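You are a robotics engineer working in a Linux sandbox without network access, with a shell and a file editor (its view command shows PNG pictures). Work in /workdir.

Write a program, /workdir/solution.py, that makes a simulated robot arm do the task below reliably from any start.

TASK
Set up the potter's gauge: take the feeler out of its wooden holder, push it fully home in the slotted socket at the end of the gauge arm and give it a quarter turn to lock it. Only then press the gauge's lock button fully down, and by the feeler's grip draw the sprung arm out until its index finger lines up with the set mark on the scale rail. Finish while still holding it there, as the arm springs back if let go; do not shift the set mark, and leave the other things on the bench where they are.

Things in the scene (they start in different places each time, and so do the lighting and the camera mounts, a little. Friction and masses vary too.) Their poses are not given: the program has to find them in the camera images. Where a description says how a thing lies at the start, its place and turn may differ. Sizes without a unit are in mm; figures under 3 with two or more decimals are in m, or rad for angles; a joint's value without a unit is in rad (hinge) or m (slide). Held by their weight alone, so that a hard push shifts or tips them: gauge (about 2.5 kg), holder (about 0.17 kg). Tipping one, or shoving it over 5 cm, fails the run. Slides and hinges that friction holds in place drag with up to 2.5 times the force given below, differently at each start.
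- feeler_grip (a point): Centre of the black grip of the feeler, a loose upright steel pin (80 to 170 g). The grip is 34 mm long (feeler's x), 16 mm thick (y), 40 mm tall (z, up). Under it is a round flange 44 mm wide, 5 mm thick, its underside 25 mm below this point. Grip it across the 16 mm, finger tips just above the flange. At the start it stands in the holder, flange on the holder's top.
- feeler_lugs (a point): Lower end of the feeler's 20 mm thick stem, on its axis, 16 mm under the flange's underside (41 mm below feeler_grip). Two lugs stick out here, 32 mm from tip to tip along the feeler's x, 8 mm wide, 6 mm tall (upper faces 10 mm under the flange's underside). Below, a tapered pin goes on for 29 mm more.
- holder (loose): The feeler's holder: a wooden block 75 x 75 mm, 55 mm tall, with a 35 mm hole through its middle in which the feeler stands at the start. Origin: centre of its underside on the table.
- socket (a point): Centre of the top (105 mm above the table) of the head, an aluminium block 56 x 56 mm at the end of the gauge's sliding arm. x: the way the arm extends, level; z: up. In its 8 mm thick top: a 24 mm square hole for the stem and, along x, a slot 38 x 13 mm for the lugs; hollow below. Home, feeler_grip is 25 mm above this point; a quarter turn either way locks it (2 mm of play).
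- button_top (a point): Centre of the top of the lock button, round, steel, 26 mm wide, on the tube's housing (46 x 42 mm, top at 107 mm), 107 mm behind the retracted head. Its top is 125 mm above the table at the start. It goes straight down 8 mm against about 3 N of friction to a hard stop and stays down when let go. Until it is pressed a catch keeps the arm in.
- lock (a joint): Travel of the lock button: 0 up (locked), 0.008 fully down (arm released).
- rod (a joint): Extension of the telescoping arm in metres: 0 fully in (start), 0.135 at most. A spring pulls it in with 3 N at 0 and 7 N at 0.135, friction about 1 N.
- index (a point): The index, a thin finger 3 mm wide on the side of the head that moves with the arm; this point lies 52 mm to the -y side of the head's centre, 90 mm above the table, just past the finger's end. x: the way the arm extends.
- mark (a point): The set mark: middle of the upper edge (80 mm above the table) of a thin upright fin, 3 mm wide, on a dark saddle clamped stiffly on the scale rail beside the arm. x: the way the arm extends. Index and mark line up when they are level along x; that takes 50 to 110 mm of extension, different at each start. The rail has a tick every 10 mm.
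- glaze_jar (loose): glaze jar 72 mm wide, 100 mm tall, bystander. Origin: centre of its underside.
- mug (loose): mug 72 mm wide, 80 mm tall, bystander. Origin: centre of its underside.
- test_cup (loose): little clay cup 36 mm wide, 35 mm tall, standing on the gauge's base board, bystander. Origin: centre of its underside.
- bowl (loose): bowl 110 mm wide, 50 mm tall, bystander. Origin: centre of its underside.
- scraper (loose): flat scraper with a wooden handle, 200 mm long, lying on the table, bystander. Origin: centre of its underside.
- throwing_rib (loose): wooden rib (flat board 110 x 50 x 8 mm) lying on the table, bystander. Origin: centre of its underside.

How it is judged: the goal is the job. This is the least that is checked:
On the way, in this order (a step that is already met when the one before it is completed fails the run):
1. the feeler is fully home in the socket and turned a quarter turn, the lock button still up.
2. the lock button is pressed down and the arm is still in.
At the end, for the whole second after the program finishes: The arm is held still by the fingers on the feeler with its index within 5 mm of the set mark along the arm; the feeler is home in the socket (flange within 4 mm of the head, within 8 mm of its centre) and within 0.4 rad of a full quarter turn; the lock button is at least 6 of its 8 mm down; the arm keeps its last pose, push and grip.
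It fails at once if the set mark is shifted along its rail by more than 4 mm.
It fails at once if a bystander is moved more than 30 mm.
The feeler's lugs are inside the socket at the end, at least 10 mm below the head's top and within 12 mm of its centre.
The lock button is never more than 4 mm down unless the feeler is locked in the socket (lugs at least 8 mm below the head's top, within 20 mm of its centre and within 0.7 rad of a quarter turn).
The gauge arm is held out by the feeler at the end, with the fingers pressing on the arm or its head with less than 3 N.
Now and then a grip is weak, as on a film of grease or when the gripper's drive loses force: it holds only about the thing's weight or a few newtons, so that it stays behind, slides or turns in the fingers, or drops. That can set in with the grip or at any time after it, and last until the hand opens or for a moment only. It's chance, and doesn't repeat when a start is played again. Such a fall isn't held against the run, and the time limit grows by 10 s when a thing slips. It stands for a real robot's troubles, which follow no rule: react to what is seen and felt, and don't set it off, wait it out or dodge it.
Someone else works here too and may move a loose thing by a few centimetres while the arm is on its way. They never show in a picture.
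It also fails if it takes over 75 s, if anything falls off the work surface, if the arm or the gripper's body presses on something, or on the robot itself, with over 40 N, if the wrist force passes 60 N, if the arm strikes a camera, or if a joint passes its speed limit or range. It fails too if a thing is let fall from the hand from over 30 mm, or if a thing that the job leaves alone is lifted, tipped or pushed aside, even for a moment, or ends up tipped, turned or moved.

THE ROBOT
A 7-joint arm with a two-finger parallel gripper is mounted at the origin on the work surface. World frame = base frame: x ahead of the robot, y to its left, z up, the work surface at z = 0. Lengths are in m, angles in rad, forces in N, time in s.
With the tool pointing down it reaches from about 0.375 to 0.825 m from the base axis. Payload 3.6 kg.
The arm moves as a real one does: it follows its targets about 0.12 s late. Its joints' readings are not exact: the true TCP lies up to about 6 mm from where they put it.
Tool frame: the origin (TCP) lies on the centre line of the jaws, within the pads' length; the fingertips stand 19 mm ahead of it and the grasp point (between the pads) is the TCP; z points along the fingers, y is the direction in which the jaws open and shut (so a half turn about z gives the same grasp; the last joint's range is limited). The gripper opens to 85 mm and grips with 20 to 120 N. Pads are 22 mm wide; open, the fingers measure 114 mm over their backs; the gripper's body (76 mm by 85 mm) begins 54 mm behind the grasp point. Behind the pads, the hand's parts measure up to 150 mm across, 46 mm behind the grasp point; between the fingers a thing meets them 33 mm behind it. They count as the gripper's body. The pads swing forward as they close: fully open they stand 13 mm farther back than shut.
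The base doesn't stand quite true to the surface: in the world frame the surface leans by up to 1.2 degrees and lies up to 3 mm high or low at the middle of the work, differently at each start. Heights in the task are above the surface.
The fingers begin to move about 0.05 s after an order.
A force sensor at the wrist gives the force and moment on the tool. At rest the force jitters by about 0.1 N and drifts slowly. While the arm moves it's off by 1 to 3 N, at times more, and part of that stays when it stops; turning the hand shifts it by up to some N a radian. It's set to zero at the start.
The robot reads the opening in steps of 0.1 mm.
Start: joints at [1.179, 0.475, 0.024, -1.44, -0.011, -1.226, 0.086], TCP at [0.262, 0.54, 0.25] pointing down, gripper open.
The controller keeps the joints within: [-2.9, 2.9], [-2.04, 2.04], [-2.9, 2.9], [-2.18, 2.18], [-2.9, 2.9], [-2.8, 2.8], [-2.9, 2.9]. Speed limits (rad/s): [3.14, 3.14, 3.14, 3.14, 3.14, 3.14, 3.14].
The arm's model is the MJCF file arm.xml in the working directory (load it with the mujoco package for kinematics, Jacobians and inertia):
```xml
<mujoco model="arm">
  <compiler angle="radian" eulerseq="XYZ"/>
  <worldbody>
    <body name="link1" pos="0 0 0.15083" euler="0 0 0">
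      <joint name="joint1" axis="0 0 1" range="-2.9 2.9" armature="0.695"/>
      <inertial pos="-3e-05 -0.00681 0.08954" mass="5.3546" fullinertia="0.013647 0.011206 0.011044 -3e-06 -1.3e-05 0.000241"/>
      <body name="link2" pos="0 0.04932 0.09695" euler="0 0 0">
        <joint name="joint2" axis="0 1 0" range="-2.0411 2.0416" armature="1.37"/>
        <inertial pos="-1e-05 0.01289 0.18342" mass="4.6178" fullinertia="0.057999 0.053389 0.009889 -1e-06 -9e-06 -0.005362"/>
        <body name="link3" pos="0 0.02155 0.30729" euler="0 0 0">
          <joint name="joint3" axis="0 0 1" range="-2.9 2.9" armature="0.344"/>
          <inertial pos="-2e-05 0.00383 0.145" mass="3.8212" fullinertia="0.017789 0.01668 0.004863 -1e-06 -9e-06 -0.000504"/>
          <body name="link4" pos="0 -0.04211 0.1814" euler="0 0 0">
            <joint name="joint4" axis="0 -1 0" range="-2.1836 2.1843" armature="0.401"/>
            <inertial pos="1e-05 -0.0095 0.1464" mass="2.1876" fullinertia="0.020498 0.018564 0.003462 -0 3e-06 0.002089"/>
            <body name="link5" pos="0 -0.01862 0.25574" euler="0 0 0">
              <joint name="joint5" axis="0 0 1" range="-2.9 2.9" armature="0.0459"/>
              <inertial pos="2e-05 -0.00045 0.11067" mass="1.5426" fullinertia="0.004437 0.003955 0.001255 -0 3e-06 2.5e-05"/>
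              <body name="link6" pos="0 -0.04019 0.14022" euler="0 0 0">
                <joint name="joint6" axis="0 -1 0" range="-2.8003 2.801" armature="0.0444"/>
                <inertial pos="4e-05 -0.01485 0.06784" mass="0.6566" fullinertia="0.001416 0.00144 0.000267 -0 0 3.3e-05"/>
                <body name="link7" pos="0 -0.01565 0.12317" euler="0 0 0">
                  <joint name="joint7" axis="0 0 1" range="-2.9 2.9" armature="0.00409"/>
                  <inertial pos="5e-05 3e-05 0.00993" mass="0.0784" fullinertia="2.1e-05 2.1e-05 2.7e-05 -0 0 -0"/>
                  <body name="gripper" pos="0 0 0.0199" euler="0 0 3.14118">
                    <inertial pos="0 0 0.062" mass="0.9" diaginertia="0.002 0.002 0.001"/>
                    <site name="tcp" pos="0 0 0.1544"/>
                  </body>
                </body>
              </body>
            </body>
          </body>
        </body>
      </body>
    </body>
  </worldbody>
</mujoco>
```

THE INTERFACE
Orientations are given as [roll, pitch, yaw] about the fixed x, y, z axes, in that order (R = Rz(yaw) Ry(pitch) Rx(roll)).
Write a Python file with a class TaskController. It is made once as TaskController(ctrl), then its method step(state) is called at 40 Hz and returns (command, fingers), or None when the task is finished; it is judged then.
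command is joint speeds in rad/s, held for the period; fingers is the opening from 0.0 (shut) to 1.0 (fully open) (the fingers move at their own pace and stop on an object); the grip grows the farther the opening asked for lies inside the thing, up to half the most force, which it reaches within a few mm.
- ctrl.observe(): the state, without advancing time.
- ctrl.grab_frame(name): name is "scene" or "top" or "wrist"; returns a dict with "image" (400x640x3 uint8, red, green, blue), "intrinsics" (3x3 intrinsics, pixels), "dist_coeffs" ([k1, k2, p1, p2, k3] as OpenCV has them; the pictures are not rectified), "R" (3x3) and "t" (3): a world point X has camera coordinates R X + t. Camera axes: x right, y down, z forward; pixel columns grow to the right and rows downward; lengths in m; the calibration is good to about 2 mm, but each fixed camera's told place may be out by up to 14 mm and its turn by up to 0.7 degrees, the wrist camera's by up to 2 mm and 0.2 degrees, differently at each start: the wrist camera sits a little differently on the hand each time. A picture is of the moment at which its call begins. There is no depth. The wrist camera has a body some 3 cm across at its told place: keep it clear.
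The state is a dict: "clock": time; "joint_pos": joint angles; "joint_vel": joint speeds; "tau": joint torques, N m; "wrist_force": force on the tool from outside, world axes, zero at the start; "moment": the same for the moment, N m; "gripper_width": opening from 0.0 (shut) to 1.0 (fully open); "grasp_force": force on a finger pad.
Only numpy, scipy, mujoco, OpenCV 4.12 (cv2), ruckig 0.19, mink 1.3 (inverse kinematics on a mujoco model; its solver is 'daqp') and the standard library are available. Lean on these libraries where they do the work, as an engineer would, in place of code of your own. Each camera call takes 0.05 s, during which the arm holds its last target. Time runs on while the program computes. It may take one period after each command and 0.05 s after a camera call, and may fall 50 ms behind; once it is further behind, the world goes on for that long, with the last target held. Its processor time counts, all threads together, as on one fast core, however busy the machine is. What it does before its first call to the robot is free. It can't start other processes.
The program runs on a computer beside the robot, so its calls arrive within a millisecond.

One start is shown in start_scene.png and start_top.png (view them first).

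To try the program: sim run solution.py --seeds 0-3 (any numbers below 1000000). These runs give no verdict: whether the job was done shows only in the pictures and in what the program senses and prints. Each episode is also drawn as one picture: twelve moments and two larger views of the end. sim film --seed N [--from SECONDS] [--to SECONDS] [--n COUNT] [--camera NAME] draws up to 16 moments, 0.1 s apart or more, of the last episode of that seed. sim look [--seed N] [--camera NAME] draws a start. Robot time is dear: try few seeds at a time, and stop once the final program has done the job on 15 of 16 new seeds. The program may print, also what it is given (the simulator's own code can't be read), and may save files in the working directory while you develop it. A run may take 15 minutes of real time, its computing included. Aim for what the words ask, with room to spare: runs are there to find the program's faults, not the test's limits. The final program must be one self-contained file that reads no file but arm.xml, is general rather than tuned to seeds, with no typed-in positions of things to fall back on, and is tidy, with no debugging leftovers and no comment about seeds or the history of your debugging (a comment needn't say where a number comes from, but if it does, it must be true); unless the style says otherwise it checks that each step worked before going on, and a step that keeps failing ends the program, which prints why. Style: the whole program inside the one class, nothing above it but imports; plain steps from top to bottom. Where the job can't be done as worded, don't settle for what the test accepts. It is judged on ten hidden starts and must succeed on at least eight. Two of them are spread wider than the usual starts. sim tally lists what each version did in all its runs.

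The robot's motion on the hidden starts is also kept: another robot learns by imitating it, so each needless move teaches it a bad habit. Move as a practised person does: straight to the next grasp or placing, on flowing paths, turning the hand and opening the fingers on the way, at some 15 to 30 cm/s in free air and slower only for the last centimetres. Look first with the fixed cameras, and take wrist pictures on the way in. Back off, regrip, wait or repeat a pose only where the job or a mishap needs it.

View /workdir/start_scene.png

View /workdir/start_top.png

```bash
cd /workdir; ls -la; sim --help; sim run --help; sim look --help; sim film --help; nproc; python -V
```

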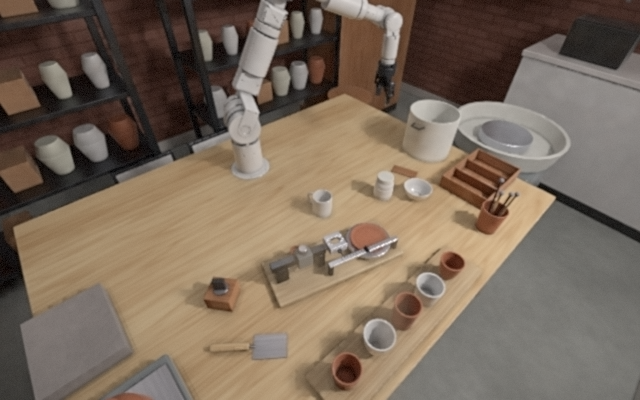

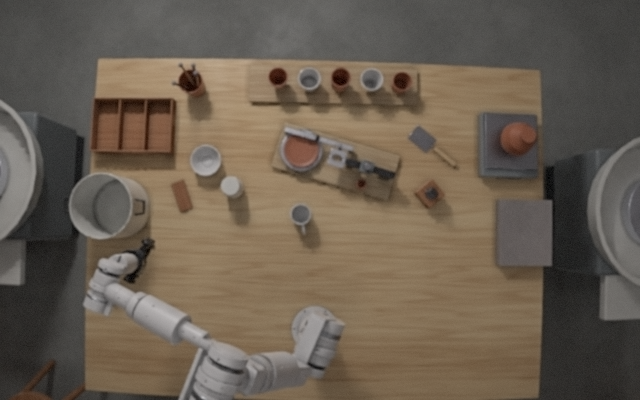

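```text
total 672
drwxr-xr-x  3 agent agent   4096 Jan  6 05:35 .
drwxr-xr-x 23 root  root    4096 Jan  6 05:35 ..
-rw-r--r--  1 agent agent   2422 Jan  1  1970 arm.xml
drwxr-xr-x  2 agent agent   4096 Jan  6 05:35 pics
-rw-r--r--  1 agent agent 351198 Jan  1  1970 start_scene.png
-rw-r--r--  1 agent agent 319176 Jan  1  1970 start_top.png
usage: sim [-h] {run,look,film,tally} ...

positional arguments:
  {run,look,film,tally}

options:
  -h, --help            show this help message and exit
usage: sim run [-h] [--seeds SEEDS] [--film] program

positional arguments:
  program

options:
  -h, --help     show this help message and exit
  --seeds SEEDS
  --film
usage: sim look [-h] [--seed SEED] [--camera CAMERA]

options:
  -h, --help       show this help message and exit
  --seed SEED
  --camera CAMERA
usage: sim film [-h] [--seed SEED] [--from START] [--to STOP] [--n N]
                [--camera CAMERA]

options:
  -h, --help       show this help message and exit
  --seed SEED
  --from START
  --to STOP
  --n N
  --camera CAMERA
4
Python 3.13.15
```

```bash
cd /workdir; ls pics; for s in 0 1; do sim look --seed $s; done; sim look --seed 0 --camera wrist; ls pics; python -c "
import cv2
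a=cv2.imread('start_scene.png');b=cv2.imread('start_top.png');print(a.shape)
A=cv2.resize(a[190:330,190:420],None,fx=5,fy=5,interpolation=cv2.INTER_CUBIC)
B=cv2.resize(b[100:230,240:470],None,fx=5,fy=5,interpolation=cv2.INTER_CUBIC)
cv2.imwrite('/tmp/z.png',cv2.vconcat([A,B]))"
```

View /tmp/z.png

```text
picture: /workdir/pics/look_1.png
picture: /workdir/pics/look_2.png
picture: /workdir/pics/look_3.png
look_1.png
look_2.png
look_3.png
(400, 640, 3)
```

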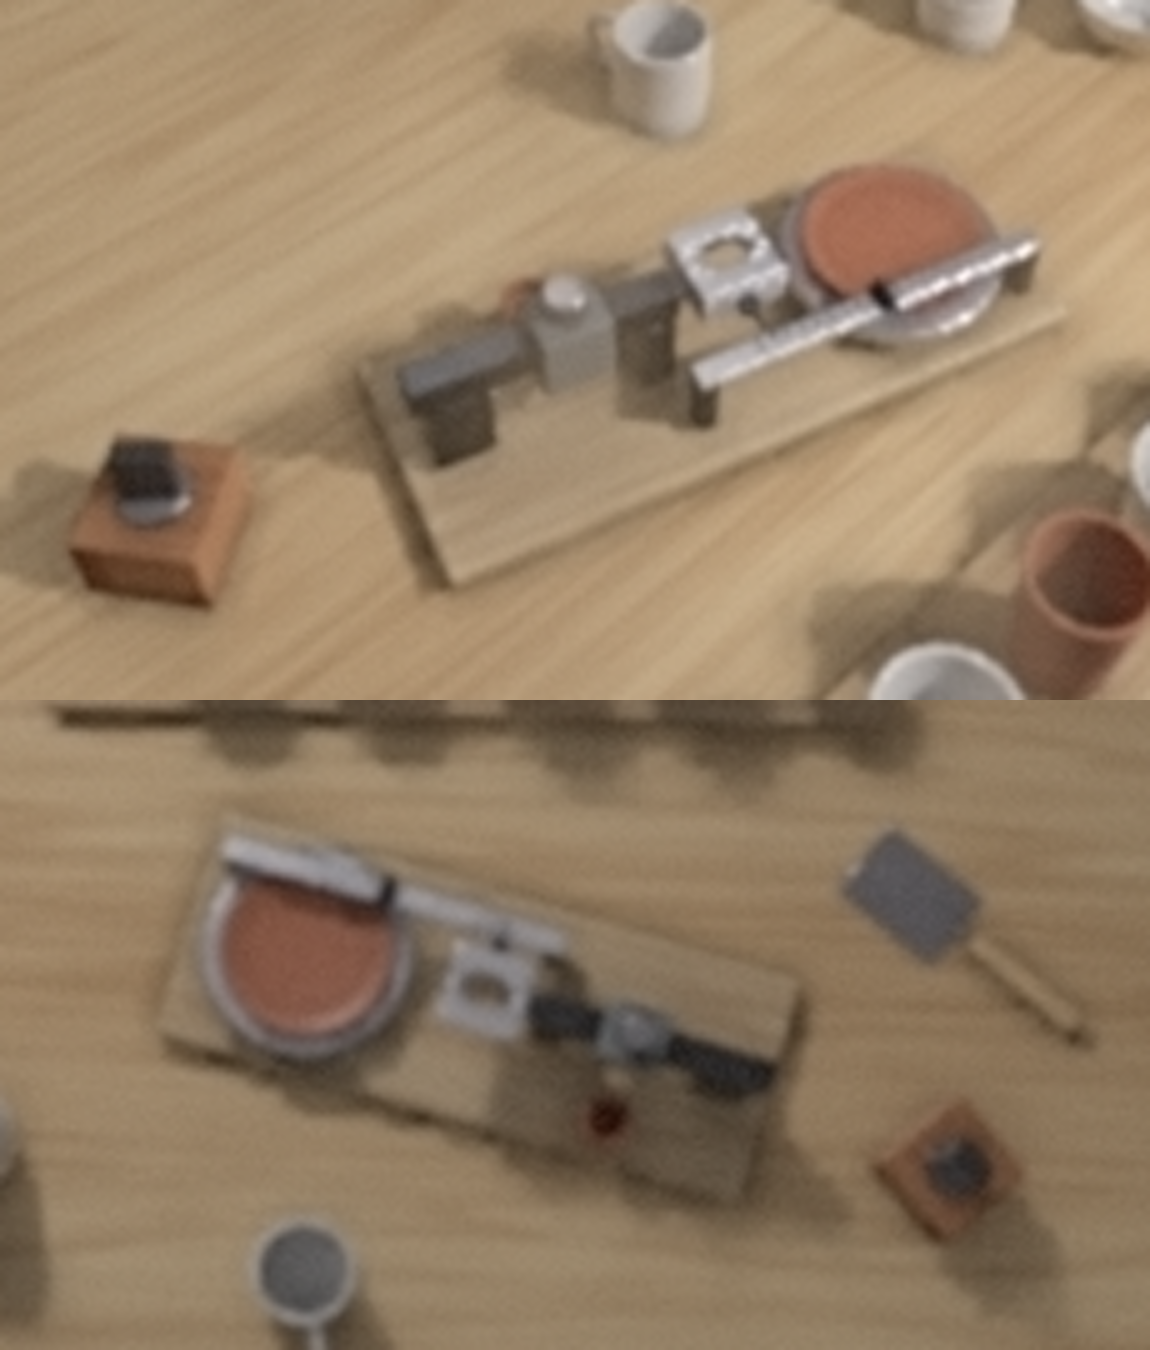

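View /workdir/pics/look_1.png

View /workdir/pics/look_2.png

View /workdir/pics/look_3.png

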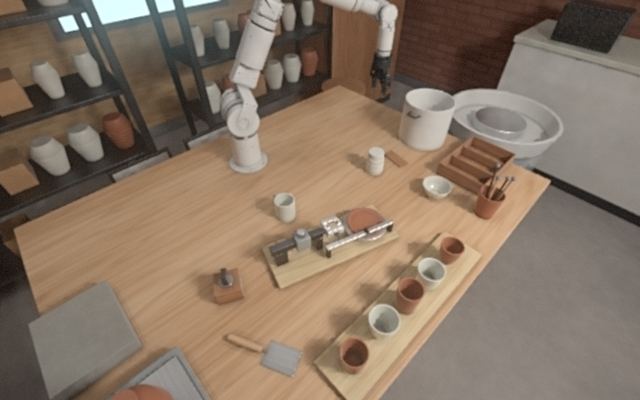

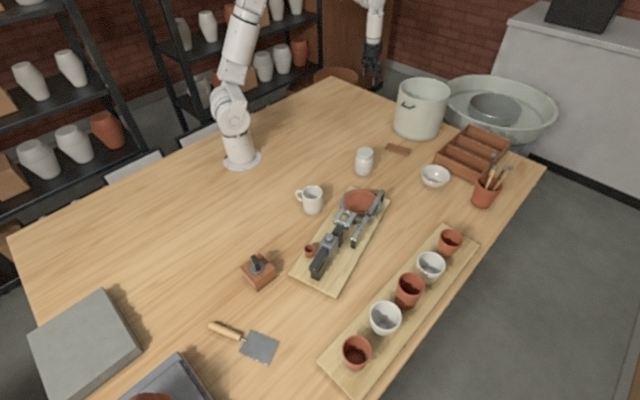

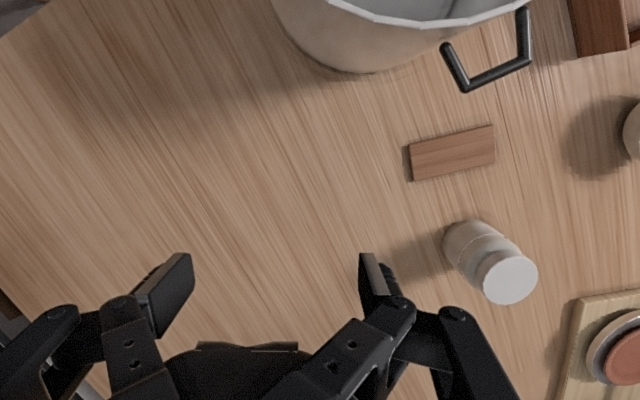

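```bash
cd /workdir; mkdir -p dev data; cat > dev/probe0.py <<'E'
import numpy as np, pickle, time, os
class TaskController:
    def __init__(s, ctrl):
        d={n:ctrl.grab_frame(n) for n in ('top','scene','wrist')}
        d['state']=ctrl.observe()
        k=len([f for f in os.listdir('/workdir/data') if f.startswith('s')])
        pickle.dump(d,open('/workdir/data/s%03d.pkl'%k,'wb'))
        if k==0: print({n:{a:b for a,b in d[n].items() if a!='image'} for n in d})
    def step(s,state): return None
E
sim run dev/probe0.py --seeds 0-0; ls data pics; sim tally
```

```text
seed 0: ran (1.45 s)
  peaks (forces smoothed over 0.04 s; joint_speed as a share of its limit): {'wrist_N': 0.18, 'joint_speed': 0.0}
  printed:
    {'top': {'intrinsics': array([[513.97047718,   0.        , 314.04795125],
           [  0.        , 513.97047718, 188.07362513],
           [  0.        ,   0.        ,   1.        ]]), 'dist_coeffs': array([-0.14955915,  0.        ,  0.        ,  0.        ,  0.        ]), 'R': array([[ 0.00541509, -0.99991538, -0.01182865],
           [-0.99762421, -0.00458954, -0.0687377 ],
           [ 0.0686776 ,  0.01217277, -0.99756464]]), 't': array([0.00967744, 0.49103416, 1.82428782])}, 'scene': {'intrinsics': array([[314.06022904,   0.        , 323.59907046],
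           [  0.        , 314.06022904, 200.68762793],
           [  0.        ,   0.        ,   1.        ]]), 'dist_coeffs': array([-0.02721532,  0.        ,  0.        ,  0.        ,  0.        ]), 'R': array([[ 0.6947176 ,  0.71916225,  0.0131575 ],
           [ 0.5033924 , -0.47305304, -0.7230608 ],
           [-0.51377383,  0.50894645, -0.69065908]]), 't': array([-0.33576864, -0.15949443,  1.40600124])}, 'wrist': {'intrinsics': array([[283.40111099,   0.        , 316.63924028],
           [  0.        , 283.40111099, 199.28095077],
           [  0.        ,   0.        ,   1.        ]]), 'dist_coeffs': array([-0.0405917,  0.       ,  0.       ,  0.       ,  0.       ]), 'R': array([[ 0.90236333, -0.43097472, -0.00110235],
           [-0.41021172, -0.85966907,  0.30445923],
           [-0.13216189, -0.27428065, -0.95252473]]), 't': array([-0.02306564,  0.53344266,  0.55846009])}, 'state': {'clock': 0.15, 'joint_pos': array([ 1.18244565,  0.4792745 ,  0.02645011, -1.44376227, -0.01140911,
           -1.22402047,  0.08437969]), 'joint_vel': array([-0.0014816 , -0.00038652, -0.00017258,  0.00017726,  0.00042973,
            0.00117931, -0.00026289]), 'tau': array([-1.25721646e-01, -3.72188342e+01, -2.49269691e+00,  1.35724423e+01,
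           -1.74127412e+00, -1.43570136e-02, -8.16824029e-03]), 'wrist_force': array([-0.12226973,  0.04262195, -0.20857684]), 'moment': array([ 0.00156225,  0.00384811, -0.00133455]), 'grasp_force': 0.0, 'gripper_width': 1.0003747072599531}}
1 run
data:
s000.pkl

pics:
look_1.png
look_2.png
look_3.png
version 1, dev/probe0.py: 1 runs, on seeds 0; peak wrist force 0 N, highest fall 0 mm, largest shift of a thing to be left alone 0 mm
The program as it stands hasn't run.
```

```bash
cd /workdir; sim run dev/probe0.py --seeds 1-11 | grep -v peaks; cat > dev/k.py <<'E'
import numpy as np, pickle, mujoco, glob, cv2
np.set_printoptions(precision=4,suppress=True)
m=mujoco.MjModel.from_xml_path('arm.xml');D=mujoco.MjData(m)
ims=[]
for f in sorted(glob.glob('data/s*.pkl')):
    d=pickle.load(open(f,'rb'))
    D.qpos[:]=d['state']['joint_pos'];mujoco.mj_forward(m,D)
    p=D.site_xpos[0];R=D.site_xmat[0].reshape(3,3)
    w=d['wrist'];c=-w['R'].T@w['t']
    print(p,R[:,0],'cam',R.T@(c-p),(R.T@w['R'].T).T.ravel(), w['intrinsics'][0,0])
    for n in('top','scene'): print('   ',n,-d[n]['R'].T@d[n]['t'])
    # ortho
    t=d['top'];xs=np.arange(0.95,0.2,-0.002);ys=np.arange(.6,-.6,-.002)
    P=np.stack([*np.meshgrid(xs,ys,indexing='ij'),np.full((len(xs),len(ys)),0.06)],-1)
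    uv=cv2.projectPoints(P.reshape(-1,3),cv2.Rodrigues(t['R'])[0],t['t'],t['intrinsics'],t['dist_coeffs'])[0].reshape(len(xs),len(ys),2).astype('f4')
    ims.append(cv2.remap(t['image'][...,::-1],uv,None,cv2.INTER_CUBIC))
cv2.imwrite('/tmp/z.png',cv2.vconcat([cv2.hconcat(ims[i:i+3]) for i in range(0,12,3)]))
E
python dev/k.py
```

View /tmp/z.png

```text
seed 1: ran (1.45 s)
seed 2: ran (1.45 s)
seed 3: ran (1.45 s)
seed 4: ran (1.45 s)
seed 5: ran (1.45 s)
seed 6: ran (1.45 s)
seed 7: ran (1.45 s)
seed 8: ran (1.45 s)
seed 9: ran (1.45 s)
seed 10: ran (1.45 s)
seed 11: ran (1.45 s)
11 run
[0.2588 0.5405 0.2466] [ 0.4304  0.9026 -0.0054] cam [ 0.0782  0.0228 -0.1234] [-0.0007  1.      0.0001 -0.9542 -0.0006 -0.2993 -0.2993 -0.0003  0.9542] 283.4011109882775
    top [ 0.3645 -0.0103  1.8537]
    scene [ 1.0359 -0.5496  0.8602]
[0.2584 0.5397 0.2488] [ 0.4323  0.9017 -0.0046] cam [ 0.0782  0.0228 -0.1233] [-0.0007  1.      0.0001 -0.9542 -0.0006 -0.2993 -0.2993 -0.0003  0.9542] 283.4011109882775
    top [0.3836 0.0361 1.8285]
    scene [ 1.0373 -0.5159  0.8481]
[0.2629 0.5385 0.2465] [ 0.4371  0.8994 -0.0054] cam [ 0.0782  0.0227 -0.1234] [-0.0006  1.      0.0001 -0.9542 -0.0005 -0.2992 -0.2992 -0.0003  0.9542] 283.4011109882775
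    top [ 0.3491 -0.0122  1.8633]
    scene [ 1.0082 -0.5106  0.857 ]
[0.2608 0.5394 0.2486] [ 0.4359  0.9    -0.0018] cam [ 0.0782  0.0228 -0.1234] [-0.0007  1.      0.0001 -0.9542 -0.0006 -0.2993 -0.2993 -0.0003  0.9542] 283.4011109882775
    top [ 0.3517 -0.0239  1.8355]
    scene [ 1.0026 -0.519   0.8444]
[0.2583 0.5416 0.2499] [ 0.4333  0.9012 -0.0004] cam [ 0.0782  0.0226 -0.1233] [-0.0005  1.      0.0002 -0.9542 -0.0004 -0.2993 -0.2993 -0.0003  0.9542] 283.4011109882775
    top [0.3934 0.0102 1.8512]
    scene [ 1.0578 -0.5144  0.8511]
[0.2579 0.5407 0.2464] [ 0.4315  0.9021 -0.0057] cam [ 0.0782  0.0228 -0.1234] [-0.0007  1.      0.0001 -0.9542 -0.0006 -0.2992 -0.2992 -0.0003  0.9542] 283.4011109882775
    top [ 0.362  -0.0214  1.8558]
    scene [ 1.0519 -0.5283  0.8468]
[0.2586 0.5399 0.2488] [ 0.4325  0.9016 -0.0039] cam [ 0.0782  0.0226 -0.1233] [-0.0004  1.      0.0001 -0.9541 -0.0004 -0.2993 -0.2993 -0.0003  0.9541] 283.4011109882775
    top [0.3757 0.011  1.8336]
    scene [ 1.0519 -0.5083  0.8603]
[0.262  0.5389 0.2487] [ 0.438   0.899  -0.0018] cam [ 0.0782  0.0228 -0.1234] [-0.0007  1.      0.0001 -0.9542 -0.0006 -0.2993 -0.2993 -0.0003  0.9542] 283.4011109882775
    top [ 0.319  -0.0208  1.8368]
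    scene [ 1.0008 -0.5404  0.8314]
[0.2586 0.5399 0.2488] [ 0.4318  0.902  -0.0037] cam [ 0.0782  0.0228 -0.1234] [-0.0007  1.      0.0001 -0.9542 -0.0006 -0.2993 -0.2993 -0.0003  0.9542] 283.4011109882775
    top [0.3703 0.0242 1.8684]
    scene [ 1.0455 -0.4947  0.8493]
[0.2585 0.5396 0.2466] [ 0.4322  0.9017 -0.0084] cam [ 0.0782  0.0228 -0.1234] [-0.0007  1.      0.0001 -0.9542 -0.0007 -0.2992 -0.2992 -0.0003  0.9542] 283.4011109882775
    top [0.4021 0.0233 1.8481]
    scene [ 1.0135 -0.5094  0.8594]
[0.2627 0.5381 0.2466] [ 0.4373  0.8993 -0.0069] cam [ 0.0782  0.0228 -0.1234] [-0.0006  1.      0.0001 -0.9542 -0.0006 -0.2993 -0.2993 -0.0003  0.9542] 283.4011109882775
    top [0.35   0.0241 1.8605]
    scene [ 1.0093 -0.5172  0.8707]
[0.2587 0.5404 0.2488] [ 0.4324  0.9017 -0.0019] cam [ 0.0782  0.0227 -0.1234] [-0.0005  1.      0.0001 -0.9541 -0.0005 -0.2993 -0.2993 -0.0003  0.9541] 283.4011109882775
    top [ 0.3796 -0.0151  1.8521]
    scene [ 1.0576 -0.5257  0.829 ]
```

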